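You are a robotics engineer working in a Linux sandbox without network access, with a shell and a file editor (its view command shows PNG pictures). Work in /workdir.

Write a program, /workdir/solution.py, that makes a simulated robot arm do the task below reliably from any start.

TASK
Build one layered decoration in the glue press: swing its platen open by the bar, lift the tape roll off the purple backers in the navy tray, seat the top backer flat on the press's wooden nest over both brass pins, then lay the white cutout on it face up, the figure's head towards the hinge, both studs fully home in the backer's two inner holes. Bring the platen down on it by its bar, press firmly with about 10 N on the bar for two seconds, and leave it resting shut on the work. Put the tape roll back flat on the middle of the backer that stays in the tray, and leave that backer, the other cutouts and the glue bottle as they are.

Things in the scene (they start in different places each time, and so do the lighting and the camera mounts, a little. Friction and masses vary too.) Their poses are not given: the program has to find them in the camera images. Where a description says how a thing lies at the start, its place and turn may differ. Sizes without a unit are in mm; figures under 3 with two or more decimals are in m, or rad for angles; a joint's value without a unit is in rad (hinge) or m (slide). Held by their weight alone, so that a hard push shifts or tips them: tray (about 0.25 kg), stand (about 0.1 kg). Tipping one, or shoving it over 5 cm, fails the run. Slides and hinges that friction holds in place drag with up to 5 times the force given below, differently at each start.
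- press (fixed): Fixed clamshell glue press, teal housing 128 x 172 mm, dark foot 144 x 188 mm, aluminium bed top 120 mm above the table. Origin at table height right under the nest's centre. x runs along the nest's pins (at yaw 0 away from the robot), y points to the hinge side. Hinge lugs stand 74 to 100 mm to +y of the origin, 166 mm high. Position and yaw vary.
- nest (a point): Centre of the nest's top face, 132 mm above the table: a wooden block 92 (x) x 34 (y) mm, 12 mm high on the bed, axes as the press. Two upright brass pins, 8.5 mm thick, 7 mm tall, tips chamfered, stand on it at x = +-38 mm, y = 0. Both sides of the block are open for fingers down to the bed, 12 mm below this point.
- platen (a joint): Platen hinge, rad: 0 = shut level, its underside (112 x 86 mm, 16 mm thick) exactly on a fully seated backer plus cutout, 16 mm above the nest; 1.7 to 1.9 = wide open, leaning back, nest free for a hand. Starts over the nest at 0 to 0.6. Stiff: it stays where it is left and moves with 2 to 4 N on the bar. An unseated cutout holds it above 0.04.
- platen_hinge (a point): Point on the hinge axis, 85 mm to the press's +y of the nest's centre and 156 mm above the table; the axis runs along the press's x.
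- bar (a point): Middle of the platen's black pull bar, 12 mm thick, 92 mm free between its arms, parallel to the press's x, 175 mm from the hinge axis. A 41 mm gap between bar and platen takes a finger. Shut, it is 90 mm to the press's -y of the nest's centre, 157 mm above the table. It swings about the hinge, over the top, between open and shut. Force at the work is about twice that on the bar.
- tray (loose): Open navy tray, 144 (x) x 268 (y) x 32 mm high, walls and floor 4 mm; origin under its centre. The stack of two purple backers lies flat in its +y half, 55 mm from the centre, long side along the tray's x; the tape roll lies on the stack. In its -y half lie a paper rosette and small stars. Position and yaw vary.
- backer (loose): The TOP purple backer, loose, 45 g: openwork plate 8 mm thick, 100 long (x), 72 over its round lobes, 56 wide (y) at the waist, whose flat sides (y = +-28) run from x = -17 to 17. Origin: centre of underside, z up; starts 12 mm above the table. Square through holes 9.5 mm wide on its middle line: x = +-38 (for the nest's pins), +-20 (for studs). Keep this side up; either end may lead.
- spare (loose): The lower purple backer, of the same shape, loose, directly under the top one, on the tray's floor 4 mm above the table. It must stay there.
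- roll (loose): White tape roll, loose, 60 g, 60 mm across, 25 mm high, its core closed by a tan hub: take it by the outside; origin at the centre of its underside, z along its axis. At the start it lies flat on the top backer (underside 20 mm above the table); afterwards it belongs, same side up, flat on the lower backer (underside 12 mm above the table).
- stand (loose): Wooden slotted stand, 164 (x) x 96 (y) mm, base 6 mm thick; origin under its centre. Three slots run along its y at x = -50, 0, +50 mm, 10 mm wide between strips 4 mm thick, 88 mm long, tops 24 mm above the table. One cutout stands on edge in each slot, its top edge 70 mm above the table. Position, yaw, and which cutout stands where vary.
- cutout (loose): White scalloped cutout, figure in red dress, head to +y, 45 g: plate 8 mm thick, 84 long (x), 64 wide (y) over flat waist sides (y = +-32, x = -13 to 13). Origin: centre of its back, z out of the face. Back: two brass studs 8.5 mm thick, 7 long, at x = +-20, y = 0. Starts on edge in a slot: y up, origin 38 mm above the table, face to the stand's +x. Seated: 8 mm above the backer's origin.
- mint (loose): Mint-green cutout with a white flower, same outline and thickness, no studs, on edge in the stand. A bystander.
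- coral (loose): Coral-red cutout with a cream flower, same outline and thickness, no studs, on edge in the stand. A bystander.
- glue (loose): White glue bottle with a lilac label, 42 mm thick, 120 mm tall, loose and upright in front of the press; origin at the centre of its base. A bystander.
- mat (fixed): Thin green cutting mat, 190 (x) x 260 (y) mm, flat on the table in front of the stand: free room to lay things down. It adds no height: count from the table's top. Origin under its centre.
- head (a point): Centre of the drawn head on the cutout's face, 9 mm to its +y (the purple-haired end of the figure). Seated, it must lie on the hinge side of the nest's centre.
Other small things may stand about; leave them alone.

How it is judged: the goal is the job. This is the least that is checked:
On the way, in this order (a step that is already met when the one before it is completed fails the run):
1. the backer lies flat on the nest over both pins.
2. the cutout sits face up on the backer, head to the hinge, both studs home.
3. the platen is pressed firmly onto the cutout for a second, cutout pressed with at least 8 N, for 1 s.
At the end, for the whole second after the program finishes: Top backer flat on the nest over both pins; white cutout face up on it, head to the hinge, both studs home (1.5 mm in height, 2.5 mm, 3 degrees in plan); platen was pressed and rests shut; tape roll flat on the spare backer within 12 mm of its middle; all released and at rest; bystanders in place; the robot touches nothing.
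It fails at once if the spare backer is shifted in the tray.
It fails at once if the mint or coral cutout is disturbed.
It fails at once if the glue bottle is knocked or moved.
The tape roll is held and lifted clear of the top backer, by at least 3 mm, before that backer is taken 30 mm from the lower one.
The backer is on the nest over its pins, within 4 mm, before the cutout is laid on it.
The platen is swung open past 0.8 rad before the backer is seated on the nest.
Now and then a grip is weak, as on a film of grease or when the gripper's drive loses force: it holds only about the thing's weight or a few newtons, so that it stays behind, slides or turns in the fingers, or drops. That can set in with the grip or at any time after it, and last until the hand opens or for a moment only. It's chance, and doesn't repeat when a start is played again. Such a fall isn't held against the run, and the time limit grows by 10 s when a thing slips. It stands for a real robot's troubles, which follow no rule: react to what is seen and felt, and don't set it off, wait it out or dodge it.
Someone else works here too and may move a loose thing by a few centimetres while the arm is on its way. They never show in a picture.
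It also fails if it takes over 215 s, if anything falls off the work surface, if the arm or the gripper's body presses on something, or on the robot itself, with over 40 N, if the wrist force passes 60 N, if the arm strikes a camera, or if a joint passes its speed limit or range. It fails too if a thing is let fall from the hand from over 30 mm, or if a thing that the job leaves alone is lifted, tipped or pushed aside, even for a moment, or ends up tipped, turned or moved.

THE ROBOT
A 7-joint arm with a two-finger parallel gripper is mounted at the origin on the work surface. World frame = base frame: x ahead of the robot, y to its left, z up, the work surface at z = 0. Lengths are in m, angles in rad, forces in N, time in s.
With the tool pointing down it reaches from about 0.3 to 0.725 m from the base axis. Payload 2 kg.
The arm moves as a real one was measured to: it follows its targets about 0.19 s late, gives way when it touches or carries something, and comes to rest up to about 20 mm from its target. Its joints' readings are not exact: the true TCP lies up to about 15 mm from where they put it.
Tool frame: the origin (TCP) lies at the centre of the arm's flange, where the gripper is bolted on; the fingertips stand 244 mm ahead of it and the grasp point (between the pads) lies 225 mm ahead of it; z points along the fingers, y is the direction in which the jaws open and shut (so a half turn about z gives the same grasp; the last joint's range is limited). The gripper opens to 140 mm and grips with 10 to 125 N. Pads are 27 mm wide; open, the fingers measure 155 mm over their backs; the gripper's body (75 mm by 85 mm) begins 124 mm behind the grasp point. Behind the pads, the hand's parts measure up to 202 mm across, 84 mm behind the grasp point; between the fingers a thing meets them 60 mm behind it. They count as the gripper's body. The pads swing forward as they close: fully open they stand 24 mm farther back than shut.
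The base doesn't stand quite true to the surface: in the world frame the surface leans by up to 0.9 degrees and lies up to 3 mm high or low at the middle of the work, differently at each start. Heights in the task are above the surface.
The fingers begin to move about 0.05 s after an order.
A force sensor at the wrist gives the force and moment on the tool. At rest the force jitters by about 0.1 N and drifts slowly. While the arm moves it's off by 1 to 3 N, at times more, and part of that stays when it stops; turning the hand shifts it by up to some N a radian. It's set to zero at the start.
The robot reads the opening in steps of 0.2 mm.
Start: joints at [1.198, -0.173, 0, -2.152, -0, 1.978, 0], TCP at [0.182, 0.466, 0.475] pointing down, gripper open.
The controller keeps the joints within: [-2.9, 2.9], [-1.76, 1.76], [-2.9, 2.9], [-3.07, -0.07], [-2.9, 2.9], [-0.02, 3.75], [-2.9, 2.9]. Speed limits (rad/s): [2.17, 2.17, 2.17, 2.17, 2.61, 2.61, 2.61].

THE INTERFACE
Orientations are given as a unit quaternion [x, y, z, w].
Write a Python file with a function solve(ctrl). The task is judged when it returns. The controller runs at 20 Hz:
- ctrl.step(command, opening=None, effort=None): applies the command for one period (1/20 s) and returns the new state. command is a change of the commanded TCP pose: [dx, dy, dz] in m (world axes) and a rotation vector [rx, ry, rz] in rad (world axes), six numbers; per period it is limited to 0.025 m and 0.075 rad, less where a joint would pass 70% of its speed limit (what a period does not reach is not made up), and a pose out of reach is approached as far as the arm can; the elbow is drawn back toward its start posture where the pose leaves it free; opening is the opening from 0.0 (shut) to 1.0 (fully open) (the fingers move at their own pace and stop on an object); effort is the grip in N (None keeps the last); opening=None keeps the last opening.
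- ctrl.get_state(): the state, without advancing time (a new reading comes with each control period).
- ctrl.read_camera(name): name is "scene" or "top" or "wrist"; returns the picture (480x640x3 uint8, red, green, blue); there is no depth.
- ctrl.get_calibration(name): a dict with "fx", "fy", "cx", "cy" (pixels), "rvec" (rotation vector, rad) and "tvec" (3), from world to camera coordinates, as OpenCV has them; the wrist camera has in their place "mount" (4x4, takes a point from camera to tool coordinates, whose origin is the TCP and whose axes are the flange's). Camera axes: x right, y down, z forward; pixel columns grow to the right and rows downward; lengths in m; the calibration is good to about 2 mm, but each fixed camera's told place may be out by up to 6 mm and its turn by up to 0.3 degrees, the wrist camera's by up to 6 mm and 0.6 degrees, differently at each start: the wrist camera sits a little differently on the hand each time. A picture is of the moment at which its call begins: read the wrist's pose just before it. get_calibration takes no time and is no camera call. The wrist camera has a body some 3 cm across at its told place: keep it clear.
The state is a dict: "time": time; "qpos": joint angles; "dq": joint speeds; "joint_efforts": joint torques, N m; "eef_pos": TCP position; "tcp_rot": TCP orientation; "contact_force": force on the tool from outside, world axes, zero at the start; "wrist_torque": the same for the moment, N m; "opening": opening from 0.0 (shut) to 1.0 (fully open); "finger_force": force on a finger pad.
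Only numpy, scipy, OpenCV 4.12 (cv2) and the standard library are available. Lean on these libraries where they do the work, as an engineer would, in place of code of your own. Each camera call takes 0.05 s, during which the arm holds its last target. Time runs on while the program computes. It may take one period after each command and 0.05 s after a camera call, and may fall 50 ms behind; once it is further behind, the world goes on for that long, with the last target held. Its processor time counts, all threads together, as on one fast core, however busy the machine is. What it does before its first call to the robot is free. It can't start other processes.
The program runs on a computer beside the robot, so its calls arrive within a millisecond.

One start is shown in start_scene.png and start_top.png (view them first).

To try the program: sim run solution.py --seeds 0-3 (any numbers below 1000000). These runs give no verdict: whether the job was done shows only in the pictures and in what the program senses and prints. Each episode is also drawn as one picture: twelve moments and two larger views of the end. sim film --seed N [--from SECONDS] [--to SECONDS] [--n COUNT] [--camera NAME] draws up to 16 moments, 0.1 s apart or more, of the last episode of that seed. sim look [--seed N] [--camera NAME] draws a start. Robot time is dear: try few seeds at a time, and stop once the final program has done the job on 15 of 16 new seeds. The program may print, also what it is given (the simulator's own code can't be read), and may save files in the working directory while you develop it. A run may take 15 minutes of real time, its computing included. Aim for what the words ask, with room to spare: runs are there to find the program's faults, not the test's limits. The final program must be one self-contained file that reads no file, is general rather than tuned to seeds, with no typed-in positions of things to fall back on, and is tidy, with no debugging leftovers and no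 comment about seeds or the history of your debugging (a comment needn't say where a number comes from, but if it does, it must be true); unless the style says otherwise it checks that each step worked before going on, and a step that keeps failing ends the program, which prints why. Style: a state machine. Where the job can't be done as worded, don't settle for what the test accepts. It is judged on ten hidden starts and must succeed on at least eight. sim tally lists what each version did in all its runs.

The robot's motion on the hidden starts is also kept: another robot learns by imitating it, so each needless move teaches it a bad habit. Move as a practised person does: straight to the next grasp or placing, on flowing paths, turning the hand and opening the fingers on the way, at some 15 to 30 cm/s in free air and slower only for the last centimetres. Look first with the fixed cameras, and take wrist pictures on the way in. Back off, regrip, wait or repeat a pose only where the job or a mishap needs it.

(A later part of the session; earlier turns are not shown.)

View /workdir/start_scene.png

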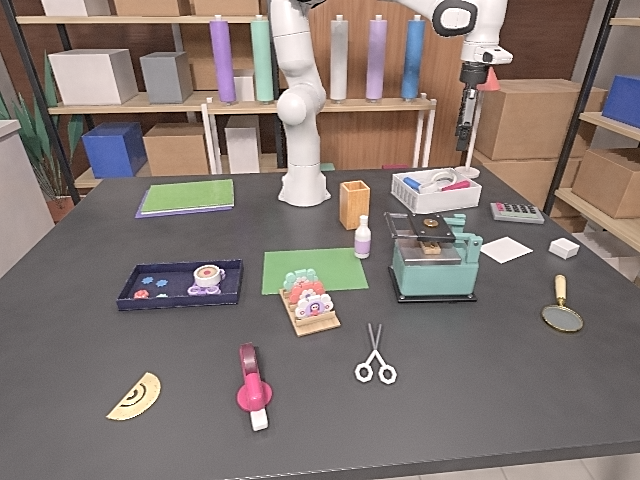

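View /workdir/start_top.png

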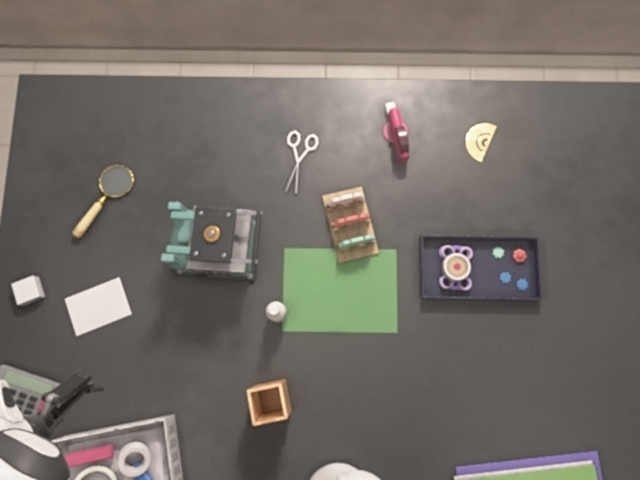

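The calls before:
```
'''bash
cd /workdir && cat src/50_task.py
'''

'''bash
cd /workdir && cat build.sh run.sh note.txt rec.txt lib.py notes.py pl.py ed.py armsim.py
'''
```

```text
# ---------------------------------------------------------------- the job

OPEN_ANGLE = 1.8
PRESS_FORCE, PRESS_TIME = 10.0, 2.0
LEAN = 0.5                          # of the hand, when it lays the cutout down
ENDS_WIDTH = 0.083
ENDS_GRASP = pose((0, tip_ahead(ENDS_WIDTH) - 0.005, 0.008), IN_SLOT.T @ DOWN)      # the hand, in the cutout's frame
NUDGES = [(0, 0), (0, 0), (0.0015, 0), (-0.0015, 0), (0, 0.0015), (0, -0.0015)]
MOST_FAILURES = 4


def grasp_from_above(frame, tips, width):
    """The hand's pose with its fingertips this far above a thing's underside."""
    return frame @ pose((0, 0, tips + tip_ahead(width)), DOWN)


def backed_off(hand, length):
    return hand @ pose((0, 0, -length))


def stroke_time(length, angle=0.0):
    return max(0.45 + length / 0.29, 0.45 + angle / 0.95)


def lay_down_pose(spot, tilt):
    """The hand that holds the cutout by its ends, tilted this much on its foot, so that it will come to lie at spot."""
    radius, corner = math.hypot(0.032, 0.004), math.atan2(0.004, 0.032)
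    foot = -radius * math.cos(STUD_TILT + corner)
    middle = apply(spot, (0, foot + radius * math.cos(tilt + corner), radius * math.sin(tilt + corner)))
    return pose(middle, spot[:3, :3] @ turn((math.pi / 2 - LEAN, 0, 0))) @ pose(-0.004 * Z) @ ENDS_GRASP


class Job:
    """The state machine. Each state does one step, checks it and returns the next state."""

    def __init__(self, ctrl):
        self.arm = Arm(ctrl)
        self.scene = Scene(ctrl, self.arm)
        self.at = self.scene.at
        self.home = self.arm.hand
        self.grip_width = None          # of what the fingers should be holding
        self.taken_at = self.arm.hand
        self.hinge_drag = 0.0
        self.pressed = False

    def run(self):
        after_mishap = {self.take_roll: self.find_roll, self.park_roll: self.find_roll, self.return_roll: self.find_roll,
                        self.take_backer: self.find_backer, self.seat_backer: self.find_backer,
                        self.draw_cutout: self.find_cutout, self.lay_cutout: self.find_cutout,
                        self.take_cutout: self.find_cutout, self.seat_cutout: self.find_cutout}
        state, failures = self.survey, Counter()
        while state:
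            note("STATE", state.__name__)
            try:
                state = state()
            except Mishap as mishap:
                name = state.__name__.replace("_", " ")
                failures[name] += 1
                self.stop()
                if failures[name] >= MOST_FAILURES:
                    print(f"Giving up: '{name}' keeps failing: {mishap}.")
                    return
                print(f"'{name}' failed at {self.arm.time:.1f} s: {mishap}.")
                if not self.scene.held:
                    state = after_mishap.get(state, state)
        print(f"Done in {self.arm.time:.1f} s.")

    # ------------------------------------------------ moving

    def tick(self):
        arm = self.arm
        arm.tick()
        if self.grip_width and abs(arm.gap - self.grip_width) > 0.006:
            self.let_go()
            raise Mishap("it slipped from the fingers")
        if np.linalg.norm(arm.raw_force) > 18 + 1.2 * np.linalg.norm(arm.push):
            raise Mishap("the hand met something")

    def wait_until(self, time, stop=lambda: False):
        """Keep moving until then. Returns whether stop() came true first."""
        while self.arm.time < time - 1e-6:
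            self.tick()
            if stop():
                return True
        return False

    def stop(self):
        """Come to rest after a mishap, and take the strain off whatever is touched."""
        arm = self.arm
        arm.restart(arm.hand)
        arm.push, arm.yielding = np.zeros(3), False
        if not self.scene.held:
            self.grip_width, arm.opening = None, max(arm.opening, arm.gap + 0.02, 0.04)
        for _ in range(6):
            arm.tick()

    def travel(self, target):
        """Head for target on the quickest arch that clears everything. Returns the time of arrival."""
        arm, start = self.arm, self.arm.goal
        twist = twist_between(start, target)
        across, angle = twist * (1, 1, 0, 1, 1, 1), np.linalg.norm(twist[3:])
        length = np.linalg.norm(across[:3])
        crossing = stroke_time(math.hypot(length, 0.9 * twist[2]) if length > abs(twist[2]) else 1.35 * length, angle)
        plans = []
        for extra in (0, 0.03, 0.07, 0.12, 0.18):
            rise, fall = max(twist[2], 0) + extra, max(-twist[2], 0) + extra
            for delay, lag in product((0, 0.2, 0.4, 0.65, 0.95), (0, 0.3, 0.6, 1.0)):
                for leisure in (1, 0.7, 0):
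                    rising = max(stroke_time(rise), leisure * (crossing + delay) * rise / (rise + fall + 1e-9))
                    falling = max(stroke_time(fall), leisure * (crossing + lag) * fall / (rise + fall + 1e-9))
                    total = max(delay + crossing + lag, rising * (rise > 0), falling * (fall > 0))
                    plans.append((total + 4 * extra - 0.01 * leisure, total, rise, rising, delay, fall, falling))
        times = np.arange(0.06, max(plan[1] for plan in plans), 0.12)
        under_way = np.array([twist_between(start, arm.reference(arm.time + time))[:3] for time in times])
        gap = max(arm.gap, arm.opening)
        turns = np.array([moved(start, across * share) for share in np.linspace(0, 1, 41)])
        for _, total, rise, rising, delay, fall, falling in sorted(plans):
            share = ease(times - delay, crossing)
            hands = turns[np.round(share * 40).astype(int)]
            hands[:, :3, 3] = start[:3, 3] + under_way + np.outer(share, across[:3])
            hands[:, 2, 3] += rise * ease(times, rising) - fall * ease(times - total + falling, falling)
            sideways = np.minimum(share, 1 - share) * (length + 0.1 * angle)
            needed = np.minimum(0.025, 2 * (sideways - 0.002))
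            if np.all(self.scene.clearance(hands, gap) > needed, where=needed > 0):
                break
        note("travel", np.round([total, rise, rising, delay, crossing, fall, falling], 2))
        arm.read()
        arm.shift(rise * Z, rising)
        arm.stroke(moved(arm.goal, across), crossing, arm.time + delay)
        arm.shift(-fall * Z, falling, arm.time + total - falling)
        return arm.time + total

    def correct(self, target):
        """Bend the path towards a better target. Returns when that is done, and the size of the change."""
        twist = twist_between(self.arm.goal, target)
        size = np.linalg.norm(twist[:3]) + 0.05 * np.linalg.norm(twist[3:])
        return self.arm.stroke(target, 0.3 + 2.2 * math.sqrt(size)), size

    def approach(self, look, aim, hover, near):
        """Come in to just short of aim(), looking on the way. Returns when to go on."""
        arrival = self.travel(backed_off(aim(), hover))
        self.wait_until(arrival - 0.45)
        if not look():
            self.wait_until(arrival)
            if not look():
                raise Mishap("the target is not where it should be")
        settled, _ = self.correct(backed_off(aim(), hover))
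        arrival = self.arm.stroke(backed_off(aim(), near), 0.55 + (hover - near) / 0.2, max(arrival, settled) - 0.4)
        self.wait_until(arrival - 0.25)
        for _ in range(3):
            seen = look()
            settled, size = self.correct(backed_off(aim(), near))
            if seen and size < 0.005:
                return self.arm.time
            self.wait_until(settled)
        raise Mishap("the target cannot be made out from close by")

    def set_down(self, target, duration, firm=3.0, start=None, curve=None):
        """Lower the hand until what it holds is borne. Returns how far above target that was."""
        arm = self.arm
        arm.zero_force()
        trim = arm.trim.copy()

        def height():
            return arm.hand[2, 3] - target[2, 3]

        def borne():
            return arm.force[2] > (3.0 if height() < 0.0025 else firm)

        end = arm.stroke(target, duration, start, curve)
        if not self.wait_until(arm.shift(-0.012 * Z, 1.1, end - 0.35) + 0.3, borne):
            raise Mishap("nothing was felt underneath")
        arm.restart(arm.hand)
        arm.trim = trim
        note("down", round(height() * 1000, 1), arm.force.round(1))
        return height()

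    # ------------------------------------------------ gripping

    def grasp(self, look, aim, width, effort, hover=0.08, near=0.03):
        arm = self.arm
        self.approach(look, aim, hover, near)
        arm.zero_force()
        end = arm.stroke(aim(), 0.55 + near / 0.15)

        def touching():
            return arm.force[2] > 4.5

        if not self.wait_until(end - 0.2, touching) and look():
            settled, size = self.correct(aim())
            if size > 0.006:
                raise Mishap("it has been moved")
            end = settled if size > 0.0007 else end
        def there():
            return touching() or arm.time >= end and np.linalg.norm(arm.error()[:3]) < 0.0012

        if not there():
            self.wait_until(end + 1.0, there)
        if distance(arm.hand, aim()) > 0.003:
            raise Mishap("the fingers did not get into place")
        if touching():
            arm.restart(backed_off(arm.hand, 0.0005))
        arm.zero_force()
        arm.effort, arm.yielding = effort, True
        while arm.opening > width - 0.006:
            arm.opening -= 0.01 if arm.opening > width + 0.02 else 0.005
            self.tick()
        arm.opening = 0.0
        self.wait_until(arm.time + 0.2)
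        arm.yielding = False
        note("grip", round(arm.gap * 1000, 1), arm.state["finger_force"], arm.force.round(1), (twist_between(aim(), arm.hand) * 1000).round(1))
        if abs(arm.gap - width) > 0.004:
            arm.opening = width + 0.025
            raise Mishap(f"the fingers closed to {arm.gap / MM:.0f} mm")
        self.grip_width, self.taken_at = arm.gap, arm.hand

    def take(self, name, look, aim, width, effort, spare_room=0.018, **heights):
        self.arm.opening = width + spare_room
        self.grasp(look, aim, width, effort, **heights)
        self.scene.held = name
        self.scene.in_hand = np.linalg.inv(self.arm.hand) @ self.at[name]

    def let_go(self, room=0.018):
        scene = self.scene
        if scene.held:
            self.at[scene.held] = self.arm.hand @ scene.in_hand
        self.arm.opening = self.grip_width + room
        scene.held = self.grip_width = None

    def release(self, rise=0.05, room=0.018):
        """Open the fingers and start to rise. Returns once the camera has a clear view of what was left."""
        arm = self.arm
        self.let_go(room)
        self.wait_until(arm.time + 0.2)
        self.wait_until(arm.stroke(backed_off(arm.goal, rise), stroke_time(rise) + 0.1) - 0.3)

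    # ------------------------------------------------ the platen

    def bar_grasp(self, angle):
        """The hand leans back as the platen opens, which keeps the open bar well within reach."""
        press = self.at["press"]
        leaning = press[:3, :3] @ turn((0.25 * angle, 0, 0))
        return pose(apply(platen_frame(press, angle), BAR), leaning) @ pose((0, 0, -0.011), DOWN)

    def hand_angle(self):
        """The platen's angle, judged by where the hand is."""
        bar = apply(np.linalg.inv(self.at["press"]), apply(self.arm.hand, (0, 0, -0.011))) - HINGE
        return math.atan2(bar[2], -bar[1]) - math.atan2(BAR[2], -BAR[1])

    def grasp_bar(self):
        scene = self.scene
        self.arm.opening = 0.07 if scene.angle < 1.0 else 0.045
        look = scene.see_platen if scene.angle < 1.0 else lambda: True
        self.grasp(look, lambda: self.bar_grasp(scene.angle), 0.012, 40.0, hover=0.08 if scene.angle < 1.0 else 0.04)

    def swing(self, last):
        """Lead the bar along its arc, pushing as hard as the hinge drags. Returns (angle, drag) readings."""
        arm, scene, first = self.arm, self.scene, self.scene.angle
        arm.restart(arm.hand)
        arm.yielding, origin = True, self.bar_grasp(first)

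        def curve(share):
            return twist_between(origin, self.bar_grasp(first + share * (last - first)))

        end = arm.stroke(moved(arm.goal, curve(1.0)), 0.9 + abs(last - first) * 1.1, curve=curve)
        push, readings = 0.0, []
        while arm.time < end + DELAY:
            ahead = platen_frame(self.at["press"], scene.angle)[:3, 2] * np.sign(last - first)
            lag = arm.error()[:3] @ ahead
            push = np.clip(push + 0.3 * (0.9 * (-arm.force @ ahead) + 150 * lag - push), 0, 28)
            arm.push = push * ahead
            self.tick()
            scene.angle = max(self.hand_angle(), 0.0)
            readings.append((scene.angle, -arm.force @ ahead))
        return np.array(readings)

    def leave_bar(self):
        arm = self.arm
        arm.restart(arm.hand)
        for share in (0.7, 0.5, 0.3, 0.0, 0.0):
            arm.push = arm.push * share
            self.tick()
        arm.yielding = False
        self.release(0.06, room=0.03)

    # ------------------------------------------------ choosing places on the mat

    def places(self, yaws, margin):
        mat, (half_x, half_y) = self.at["mat"], np.multiply(MAT_SIZE, MM) - margin
        points = apply(mat, box_corners(np.linspace(-half_x, half_x, 5), np.linspace(-half_y, half_y, 9), (0,)))
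        return np.array([flat_pose(*point, yaw) for point in points for yaw in yaws])

    def cutout_places(self, without):
        """Places to lay the cutout, and the room at each for laying it and taking it up again."""
        places = self.places((0.0, 0.3, 0.6), 0.045)
        origin = np.eye(4)
        carried = apply(np.linalg.inv(ENDS_GRASP), THINGS["cutout"].body)
        hands = [(lay_down_pose(origin, STUD_TILT), 0.10, carried), (lay_down_pose(origin, math.pi / 2 - LEAN), 0.085, carried),
                 (grasp_from_above(pose(0.007 * Z, turn((STUD_TILT, 0, 0))), 0.002, 0.064), 0.08, carried[:0])]
        return places, np.min([self.scene.clearance(places @ hand, gap, without, body) for hand, gap, body in hands], axis=0)

    def roll_place(self):
        """The hand's pose for parking the roll, which leaves room for the cutout too."""
        hand = self.arm.hand
        places = self.places(yaw_of(hand) + np.array([0, -0.7, 0.7]), 0.035)
        hands = places @ pose(rotation=turn((0, 0, -yaw_of(hand))) @ hand[:3, :3] @ self.scene.in_hand[:3, :3])
        hands = hands @ np.linalg.inv(self.scene.in_hand)
        room = self.scene.clearance(hands, 0.08)
        others, other_room = self.cutout_places(())
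        apart = np.linalg.norm(places[:, None, :2, 3] - others[:, :2, 3], axis=2) - 0.09
        room = np.minimum(room, np.minimum(apart, other_room).max(axis=1))
        effort = np.linalg.norm(hands[:, :3, 3] - hand[:3, 3], axis=1) + 0.1 * np.linalg.norm(hands[:, :3, 0] - hand[:3, 0], axis=1)
        best = np.argmax(np.minimum(room, 0.04) - 0.05 * effort)
        note("roll place", hands[best], room[best])
        return hands[best]

    # ------------------------------------------------ states

    def survey(self):
        self.scene.survey()
        note("survey", self.at["press"], self.scene.angle, self.scene.slot, self.at["glue"])
        return self.open_platen

    def open_platen(self):
        self.grasp_bar()
        readings = self.swing(OPEN_ANGLE)
        note("opened", self.scene.angle, readings[::5, 1].round(1))
        self.leave_bar()
        if self.scene.angle < 1.68 or not self.scene.see_nest(self.scene.wrist_view()):
            raise Mishap("the platen is not wide open")
        self.scene.glance()
        return self.take_roll

    def take_roll(self):
        self.take("roll", self.scene.see_roll, lambda: grasp_from_above(self.at["roll"], 0.007, 0.06),
                  0.060, 25.0, spare_room=0.022, near=0.033)
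        return self.return_roll if self.pressed else self.park_roll

    def park_roll(self):
        target = self.roll_place()
        arrival = self.travel(pose(0.03 * Z) @ target)
        self.wait_until(arrival - 0.3)
        if abs(self.set_down(target, 0.8)) > 0.012:
            raise Mishap("the roll did not come down on the mat")
        self.release()
        self.at["mat"] = levelled(self.at["mat"], self.at["roll"][2, 3])
        if not self.scene.see("roll"):
            raise Mishap("the roll does not lie where it was put")
        return self.take_backer

    def take_backer(self):
        scene = self.scene
        self.take("backer", lambda: scene.see("backer"), lambda: grasp_from_above(self.at["backer"], 0.0027, 0.056),
                  0.056, 40.0, hover=0.07, near=0.028)
        scene.stacked = False
        return self.seat_backer

    def seat(self, name, height):
        """Put the held thing into its place this far above the nest, by sight and then by feel."""
        scene, arm = self.scene, self.arm

        def look():
            view = scene.wrist_view()
            return scene.see_held(view) and scene.see_nest(view)

        def aim():
            return self.at["press"] @ pose(height * Z) @ np.linalg.inv(scene.in_hand)

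        self.approach(look, aim, hover=0.05, near=0.015)
        for nudge in NUDGES:
            if self.set_down(pose((*nudge, 0)) @ aim(), 0.9, firm=8.0) < 0.003:
                break
            self.wait_until(arm.stroke(backed_off(aim(), 0.012), 0.45) + 0.1)
            look()
        else:
            raise Mishap(f"the {name} will not go home")
        self.release(0.045)
        if not scene.see_seated(name, height):
            raise Mishap(f"the {name} is not seated")

    def seat_backer(self):
        self.seat("backer", 0.0)
        self.scene.glance()
        return self.draw_cutout

    def draw_cutout(self):
        self.at["cutout"] = self.at["stand"] @ pose((self.scene.slot - 0.004, 0, 0.038), IN_SLOT)
        self.take("cutout", self.scene.see_standing_cutout, lambda: self.at["cutout"] @ ENDS_GRASP,
                  ENDS_WIDTH, 20.0, spare_room=0.022, hover=0.09, near=0.045)
        return self.lay_cutout

    def lay_cutout(self):
        """Stand the cutout on its foot and let it swivel between the pads until its studs rest on the mat."""
        arm = self.arm
        places, room = self.cutout_places(())
        best = np.argmax(np.minimum(room, 0.04) - 0.04 * np.linalg.norm(places[:, :3, 3] - self.at["press"][:3, 3], axis=1))
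        place, steep = places[best], math.pi / 2 - LEAN
        note("lay place", place, room[best])
        standing, lying = lay_down_pose(place, steep), lay_down_pose(place, STUD_TILT)
        arrival = self.travel(pose(0.025 * Z) @ standing)
        self.wait_until(arrival - 0.35)
        self.wait_until(arm.stroke(standing, 0.7) - 0.3)

        def curve(share):
            return twist_between(standing, lay_down_pose(place, steep + share * (STUD_TILT - steep)))

        self.set_down(lying, 0.8, firm=7.0, curve=curve)
        self.release(0.04)
        self.at["cutout"] = place @ pose(0.007 * Z, turn((STUD_TILT, 0, 0)))
        return self.take_cutout

    def take_cutout(self):
        self.take("cutout", self.scene.see_lying_cutout, lambda: grasp_from_above(self.at["cutout"], 0.0028, 0.064),
                  0.064, 40.0, spare_room=0.014, hover=0.06, near=0.028)
        return self.seat_cutout

    def seat_cutout(self):
        self.seat("cutout", 0.008)
        return self.press

    def press(self):
        """Shut the platen, then press with PRESS_FORCE beyond what its hinge drags."""
        arm, scene = self.arm, self.scene
        self.grasp_bar()
        readings = self.swing(0.0)
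        sliding = readings[(readings[:, 0] > 0.06) & (readings[:, 0] < 0.5), 1]
        if len(sliding) >= 5:
            self.hinge_drag = max(self.hinge_drag, np.median(sliding))
        wanted, down = self.hinge_drag + PRESS_FORCE, -self.at["press"][:3, 2]
        note("closed", scene.angle, readings[::4].round(2).tolist(), self.hinge_drag)
        arm.restart(arm.hand)
        push, held_for, deadline = arm.push @ down, 0.0, arm.time + 5.0
        while held_for < PRESS_TIME:
            force = -arm.force @ down
            push = min(push + 0.2 * (wanted - force), 38.0)
            arm.push = push * down
            self.tick()
            held_for = held_for + PERIOD if force > wanted - 2.0 else 0.0
            if self.hand_angle() < -0.05 or arm.time > deadline:
                raise Mishap("the bar slides in the fingers")
        note("pressed", self.hand_angle(), arm.force.round(1), push)
        self.leave_bar()
        scene.angle = 0.0
        if not scene.see_platen() or scene.angle > 0.04:
            raise Mishap("the platen does not rest shut")
        self.pressed = True
        scene.glance()
        return self.take_roll

    def return_roll(self):
        scene = self.scene

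        def aim():
            turned = yaw_of(self.at["spare"]) - yaw_of(self.taken_at) + yaw_of(self.at["roll"])
            return flat_pose(*apply(self.at["spare"], 0.008 * Z), turned) @ np.linalg.inv(scene.in_hand)

        def look():
            view = scene.wrist_view()
            return scene.see_held(view) and scene.see("spare", view)

        arrival = self.travel(backed_off(aim(), 0.10))
        self.wait_until(arrival - 0.4)
        if not look():
            self.wait_until(arrival)
            if not look():
                raise Mishap("the spare backer is not to be seen")
        settled, _ = self.correct(backed_off(aim(), 0.10))
        self.wait_until(self.arm.stroke(backed_off(aim(), 0.025), 0.9, max(arrival, settled) - 0.4) - 0.3)
        if abs(self.set_down(aim(), 0.8)) > 0.007:
            raise Mishap("the roll did not come down on the spare backer")
        self.release(0.09)
        self.wait_until(self.arm.end_time)
        view = scene.wrist_view()
        self.at["roll"] = levelled(self.at["roll"], self.at["spare"][2, 3] + 0.008)
        if not scene.see("roll", view):
            raise Mishap("the roll does not lie where it was put")
        view.hide([apply(self.at["roll"], THINGS["roll"].body)])
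        scene.see("spare", view)
        note("final", np.linalg.inv(self.at["spare"]) @ self.at["roll"])
        if np.linalg.norm(self.at["roll"][:2, 3] - self.at["spare"][:2, 3]) > 0.008:
            raise Mishap("the roll is off the middle")
        return None

    # ------------------------------------------------ states after a mishap

    def find(self, name):
        """Look from above where the thing was lost; failing that, make way for the top camera."""
        scene = self.scene
        for attempt in range(2):
            x, y, z = self.at[name][:3, 3]
            self.arm.opening = 0.1
            self.wait_until(self.travel(pose((x, y, max(z, 0.05) + 0.1), DOWN)) + 0.1)
            if scene.look_for(name, scene.wrist_view(), self.at[name][:3, 3], 0.15):
                return
            if attempt == 0:
                self.wait_until(self.travel(self.home))
                if not scene.look_for(name, scene.top_view(), WORK_CENTRE, WORK_REACH):
                    break
        raise Mishap(f"the {name} is not to be found right side up")

    def find_roll(self):
        self.find("roll")
        return self.take_roll

    def find_backer(self):
        self.find("backer")
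        return self.take_backer

    def find_cutout(self):
        self.find("cutout")
        return self.take_cutout


def solve(ctrl):
    Job(ctrl).run()
```

```text
cd /workdir; cat src/*.py note.txt rec.txt > dbg.py; cat src/*.py | grep -v '^ *note(' > solution.py
cd /workdir; sh build.sh; sim run dbg.py --seeds $1 > last.txt 2>&1
python3 - <<'P'
import re,os
t=open('last.txt').read()
for s,k in re.findall(r'seed (\d+): .*?KEY (\w+)',t,re.S):
    for a,e in (('run','pkl'),('notes','pkl'),('log','txt')):
        if os.path.exists(f'data/{a}_{k}.{e}'): os.replace(f'data/{a}_{k}.{e}',f'data/{a}{s}.{e}')
print('\n'.join(l for l in t.split('\n') if 'KEY' not in l and 'printed' not in l))
P

NOTES=[]; CLOCK=[None]; LINES=[]
def note(tag,*a,view=None,edges=None):
    def f(x):
        if isinstance(x,np.ndarray) and x.shape==(4,4): return '[%.1f %.1f %.1f | %.3f %.3f %.3f]'%(*(x[:3,3]*1000),*Rotation.from_matrix(x[:3,:3]).as_euler('xyz'))
        if isinstance(x,(float,np.floating)): return '%.3f'%x
        if isinstance(x,np.ndarray): return np.array2string(x,precision=3,suppress_small=True,max_line_width=300)
        return str(x)
    t=CLOCK[0].get_state()['time'] if CLOCK[0] else 0
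    LINES.append('%6.2f %s '%(t,tag)+' '.join(map(f,a)))
    if not CLOCK[0]: print(LINES[-1])
    if view is not None:
        px=np.vstack([view.project(e.points)[e.seen] for e in edges]); NOTES.append(('%.1f %s %.2f'%(t,tag,a[0]),view.image,px[view.shows(px)]))

import pickle, hashlib, sys, traceback, time as _time
class Rec:
    def __init__(s,c): s.c=c; s.log=[]; s.pics=[]; s.tag=''; s.extra=None
    def get_state(s): return s.c.get_state()
    def get_calibration(s,n): return s.c.get_calibration(n)
    def step(s,cmd,opening=None,effort=None):
        st=s.c.step(cmd,opening,effort); a=sys._getframe(1).f_locals.get('self')
        s.log.append(dict(st,cmd=np.array(cmd),err=a.error() if abs(st['time']-a.time)<0 else twist_between(a.mounting@pose(st['eef_pos'],Rotation.from_quat(st['tcp_rot']).as_matrix())@pose((0,0,REACH)),a.reference(st['time']-DELAY)),trim=a.trim.copy(),zero=a.force_zero.copy(),o=opening,mounting=a.mounting,push=a.push)); return st
    def read_camera(s,n):
        st=s.c.get_state(); im=s.c.read_camera(n); s.pics.append(dict(name=s.tag or sys._getframe(2).f_code.co_name,cam=n,st=st,img=im,cal=s.c.get_calibration(n))); return im
_solve=solve
def solve(ctrl):
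    r=Rec(ctrl); k=hashlib.md5(np.round(ctrl.get_calibration('top')['tvec'],6).tobytes()).hexdigest()[:6]; print('KEY',k); CLOCK[0]=ctrl
    try: _solve(r)
    except Exception: print(traceback.format_exc())
    for n in ('top','scene'): r.tag='end'; r.read_camera(n)
    pickle.dump((r.log,r.pics),open(f'data/run_{k}.pkl','wb')); pickle.dump(NOTES,open(f'data/notes_{k}.pkl','wb')); open(f'data/log_{k}.txt','w').write('\n'.join(LINES)+'\n')
import glob,os
os.environ['OMP_NUM_THREADS']='1';os.environ['OPENBLAS_NUM_THREADS']='1'
for _f in sorted(glob.glob('/workdir/src/*.py')): exec(compile(open(_f).read(),_f,'exec'))
from u import *
np.set_printoptions(suppress=True,linewidth=200,precision=4)
def wview(img,cal,st,fix=np.eye(4)):
    h=flange(st)@pose((0,0,REACH)); v=View(img,cal,h@fix@pose((0,0,-REACH))@cal['mount'],h,st['opening']*.14); v.hide([apply(h,p) for p in hand_hulls(v.gap)]); return v
def fview(img,cal): return View(img,cal,np.linalg.inv(pose(cal['tvec'],turn(cal['rvec']))))
def over(v,groups,s=5,size=None,hand=True):
    px=np.vstack([v.project(e.points)[e.seen] for e in groups])
    if hand: px=px[v.shows(px)]
    c=(px.min(0)+px.max(0))/2; w,h=size or (np.ptp(px,axis=0)+30).astype(int)
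    x,y=int(np.clip(c[0]-w/2,0,640-w)),int(np.clip(c[1]-h/2,0,480-h))
    return zoom(v.image,x,y,w,h,s,pts=[px])
def sheet(ims,n,f='pics/a.png'):
    h=max(i.shape[0] for i in ims);w=max(i.shape[1] for i in ims)
    ims=[np.pad(i,((0,h-i.shape[0]),(0,w-i.shape[1]),(0,0))) for i in ims]
    while len(ims)%n: ims.append(ims[0]*0)
    cv2.imwrite(f,np.vstack([np.hstack(ims[i:i+n]) for i in range(0,len(ims),n)]))
FIX0=np.linalg.inv(pose([.0033,-.00134,-.0027],turn([-.0077,-.0006,-.0011])))
def views(f,fix=FIX0):
    log,pics=pickle.load(open(f,'rb'))
    return {p['name']:(wview(p['img'],p['cal'],p['st'],fix) if p.get('cam','wrist')=='wrist' else fview(p['img'],p['cal'])) for p in pics}
def rectv(v,F,a,b,s=8,grid=10):
    X,Y=np.meshgrid(np.arange(-a,a,1/s),np.arange(b,-b,-1/s)); P=apply(F,np.stack([X,Y,0*X],-1)/1000)
    o=cv2.remap(v.image,v.project(P).astype('f4'),None,cv2.INTER_CUBIC)[:,:,::-1].copy()
    for x in range(-(a//grid)*grid,a,grid):
        cv2.putText(o,str(x),(int((x+a)*s),12),0,.4,(0,0,255))
        for y in range(-(b//grid)*grid,b,grid):
            cv2.drawMarker(o,(int((x+a)*s),int((b-y)*s)),(0,0,255),0,7); cv2.putText(o,str(y),(0,int((b-y)*s)),0,.4,(0,0,255))
    return o
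exec(open('/workdir/note.txt').read())
def runviews(s):
    log,pics=pickle.load(open(f'data/run{s}.pkl','rb'));W=[p for p in pics if p['cam']=='wrist']
    pv=[View(p['img'],p['cal'],pose((0,0,-REACH))@p['cal']['mount'],np.eye(4),p['st']['opening']*.14) for p in W if p['st']['opening']>.46 and p['st']['finger_force']<1][:8]
    x=fit_camera_error(pv[:1]).values;x=fit_camera_error(pv,x).values;fix=np.linalg.inv(pose(x[:3],turn(x[3:])));M=log[-1]['mounting'];out={}
    for p in W:
        v=wview(p['img'],p['cal'],p['st'],fix);v.camera=M@v.camera;v.hand=M@v.hand;out[round(p['st']['time'],2)]=v
    return out
from lib import *
import sys
ims=[]
for s in sys.argv[1].split(','):
  for name,img,px in pickle.load(open(f'data/notes{s}.pkl','rb')):
    if len(sys.argv)>2 and not any(a in name for a in sys.argv[2:]): continue
    c=(px.min(0)+px.max(0))/2 if len(px) else np.array([320,240]); w=int(min(480,max(np.ptp(px,axis=0).max()+30,160))) if len(px) else 480
    o=zoom(img,int(np.clip(c[0]-w/2,0,640-w)),int(np.clip(c[1]-w/2,0,480-w)),w,w,380/w,pts=[px]); cv2.putText(o,s+': '+name,(3,16),0,.55,(0,255,255),2); ims.append(o)
sheet(ims,5)
from lib import *
import sys
log,pics=pickle.load(open(f'data/run{sys.argv[1]}.pkl','rb'))
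if len(sys.argv)>2: log=[l for l in log if float(sys.argv[2])<l['time']<float(sys.argv[3])]
g=lambda k:np.array([l[k] for l in log]); t=g('time')
H=np.array([(l['mounting']@flange(l)@pose((0,0,REACH)))[:3,3] for l in log])
v=np.linalg.norm(np.gradient(H,t,axis=0),axis=1)
plot([('err',t,np.clip(g('err')[:,:3]*1000,-10,10)),('rot',t,np.clip(g('err')[:,3:]*1000,-30,30)),('F',t,g('contact_force')),('trim',t,g('trim')),('z, speed',t,np.c_[H[:,2],np.minimum(v,.5)]),('gap,ff',t,np.c_[g('opening')*140,g('finger_force')])],W=1900,H=240)
import glob
def rep(a,b,n=1):
    fs=[f for f in glob.glob('/workdir/src/*.py') if a in open(f).read()]
    assert len(fs)==1,(len(fs),a)
    s=open(fs[0]).read(); assert n==0 or s.count(a)==n,(s.count(a),a); open(fs[0],'w').write(s.replace(a,b))
def between(a,b,new):
    fs=[f for f in glob.glob('/workdir/src/*.py') if a in open(f).read()]
    assert len(fs)==1,(len(fs),a)
    s=open(fs[0]).read(); assert s.count(a)==1,a; i=s.index(a); j=s.index(b,i); open(fs[0],'w').write(s[:i]+new+s[j:])
from kin import *
KQ=np.array([40,30,50,25,35,25,10.]);DQ=np.array([4,6,5,5,3,2,1.]);KX=np.array([400]*3+[15]*3);DX=np.array([37]*3+[2]*3)
MASS=[4.97,.65,3.23,3.59,1.23,1.67,1.8]
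COM=np.array([[0,0,-.05],[0,-.03,0],[.028,.039,-.067],[-.053,.104,.027],[-.012,.041,-.038],[.06,-.014,-.01],[0,0,.035]])
def inertia(q,arm):
    F=frames(q);z=F[:,:3,2];o=F[:,:3,3];M=np.diag(arm).copy()
    for k in range(7):
        m=(np.arange(7)<=k)[:,None]; c=o[k]+F[k,:3,:3]@COM[k]
        Jv=np.cross(z,c-o)*m; Jw=z*m; M+=MASS[k]*(Jv@Jv.T+.004*Jw@Jw.T)
    return M
class Sim:
    def __init__(s,f=(1.0,1.05,.72,.92,.8,.74,.53),b=(-.25,-.9,.2,.7,-.1,-.17,.05),arm=.1,delay=15):
        s.q=Q0.copy();s.v=np.zeros(7);s.qc=Q0.copy();T=fkj(Q0)[0];s.p=T[:3,3];s.r=T[:3,:3];s.t=0;s.buf=[Q0.copy()]*delay;s.f=np.array(f);s.b=np.array(b);s.arm=np.ones(7)*arm;s.fr=np.zeros(7)
    def get_state(s):
        T=fkj(s.q)[0]; return dict(time=s.t,qpos=s.q.copy(),dq=s.v.copy(),eef_pos=T[:3,3],tcp_rot=R.from_matrix(T[:3,:3]).as_quat(),contact_force=np.zeros(3),wrist_torque=np.zeros(3),opening=1.,finger_force=0.)
    def step(s,c,opening=None,effort=None):
        c=np.array(c); s.p=s.p+c[:3]; s.r=R.from_rotvec(c[3:]).as_matrix()@s.r
        old=s.qc; s.qc=ik(s.qc,s.p,s.r,.036,s.qc+np.array([0,0,1,0,1,0,0])*(Q0-s.qc))
        J=fkj(s.q)[1];K=np.diag(KQ)+J.T*KX@J;D=np.diag(DQ)+J.T*DX@J;h=.005;A=np.linalg.inv(inertia(s.q,s.arm)+h*D)
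        for i in range(10):
            s.buf.append(old+(s.qc-old)*(i+1)/10);qc=s.buf.pop(0)
            v=s.v+h*A@(K@(qc-s.q)-D@s.v-s.b+s.fr)
            for it in range(6):
                for j in range(7):
                    n=min(max(s.fr[j]-v[j]/(h*A[j,j]),-s.f[j]),s.f[j]); v+=h*A[:,j]*(n-s.fr[j]); s.fr[j]=n
            s.v=v;s.q=s.q+h*v
        s.t+=.05; return s.get_state()
if __name__=='__main__':
    import pickle
    log,_=pickle.load(open('data/e1.pkl','rb'))
    for arm in (.1,.3):
     for d in (4,7,10,13):
      for bs in (1,0):
        S=Sim(arm=arm,delay=d);S.b*=bs;p=S.p;r=R.from_matrix(S.r);E=[]
        for l in log[:400]:
            while l['time']-S.t>.075: S.step(np.zeros(6))
            rr=R.from_quat(l['cr']);st=S.step(np.r_[l['cp']-p,(rr*r.inv()).as_rotvec()]);p,r=l['cp'],rr;E.append(st['eef_pos']-l['eef_pos'])
        print(arm,d,bs,(1000*np.sqrt(np.mean(np.square(E),0))).round(2))
```

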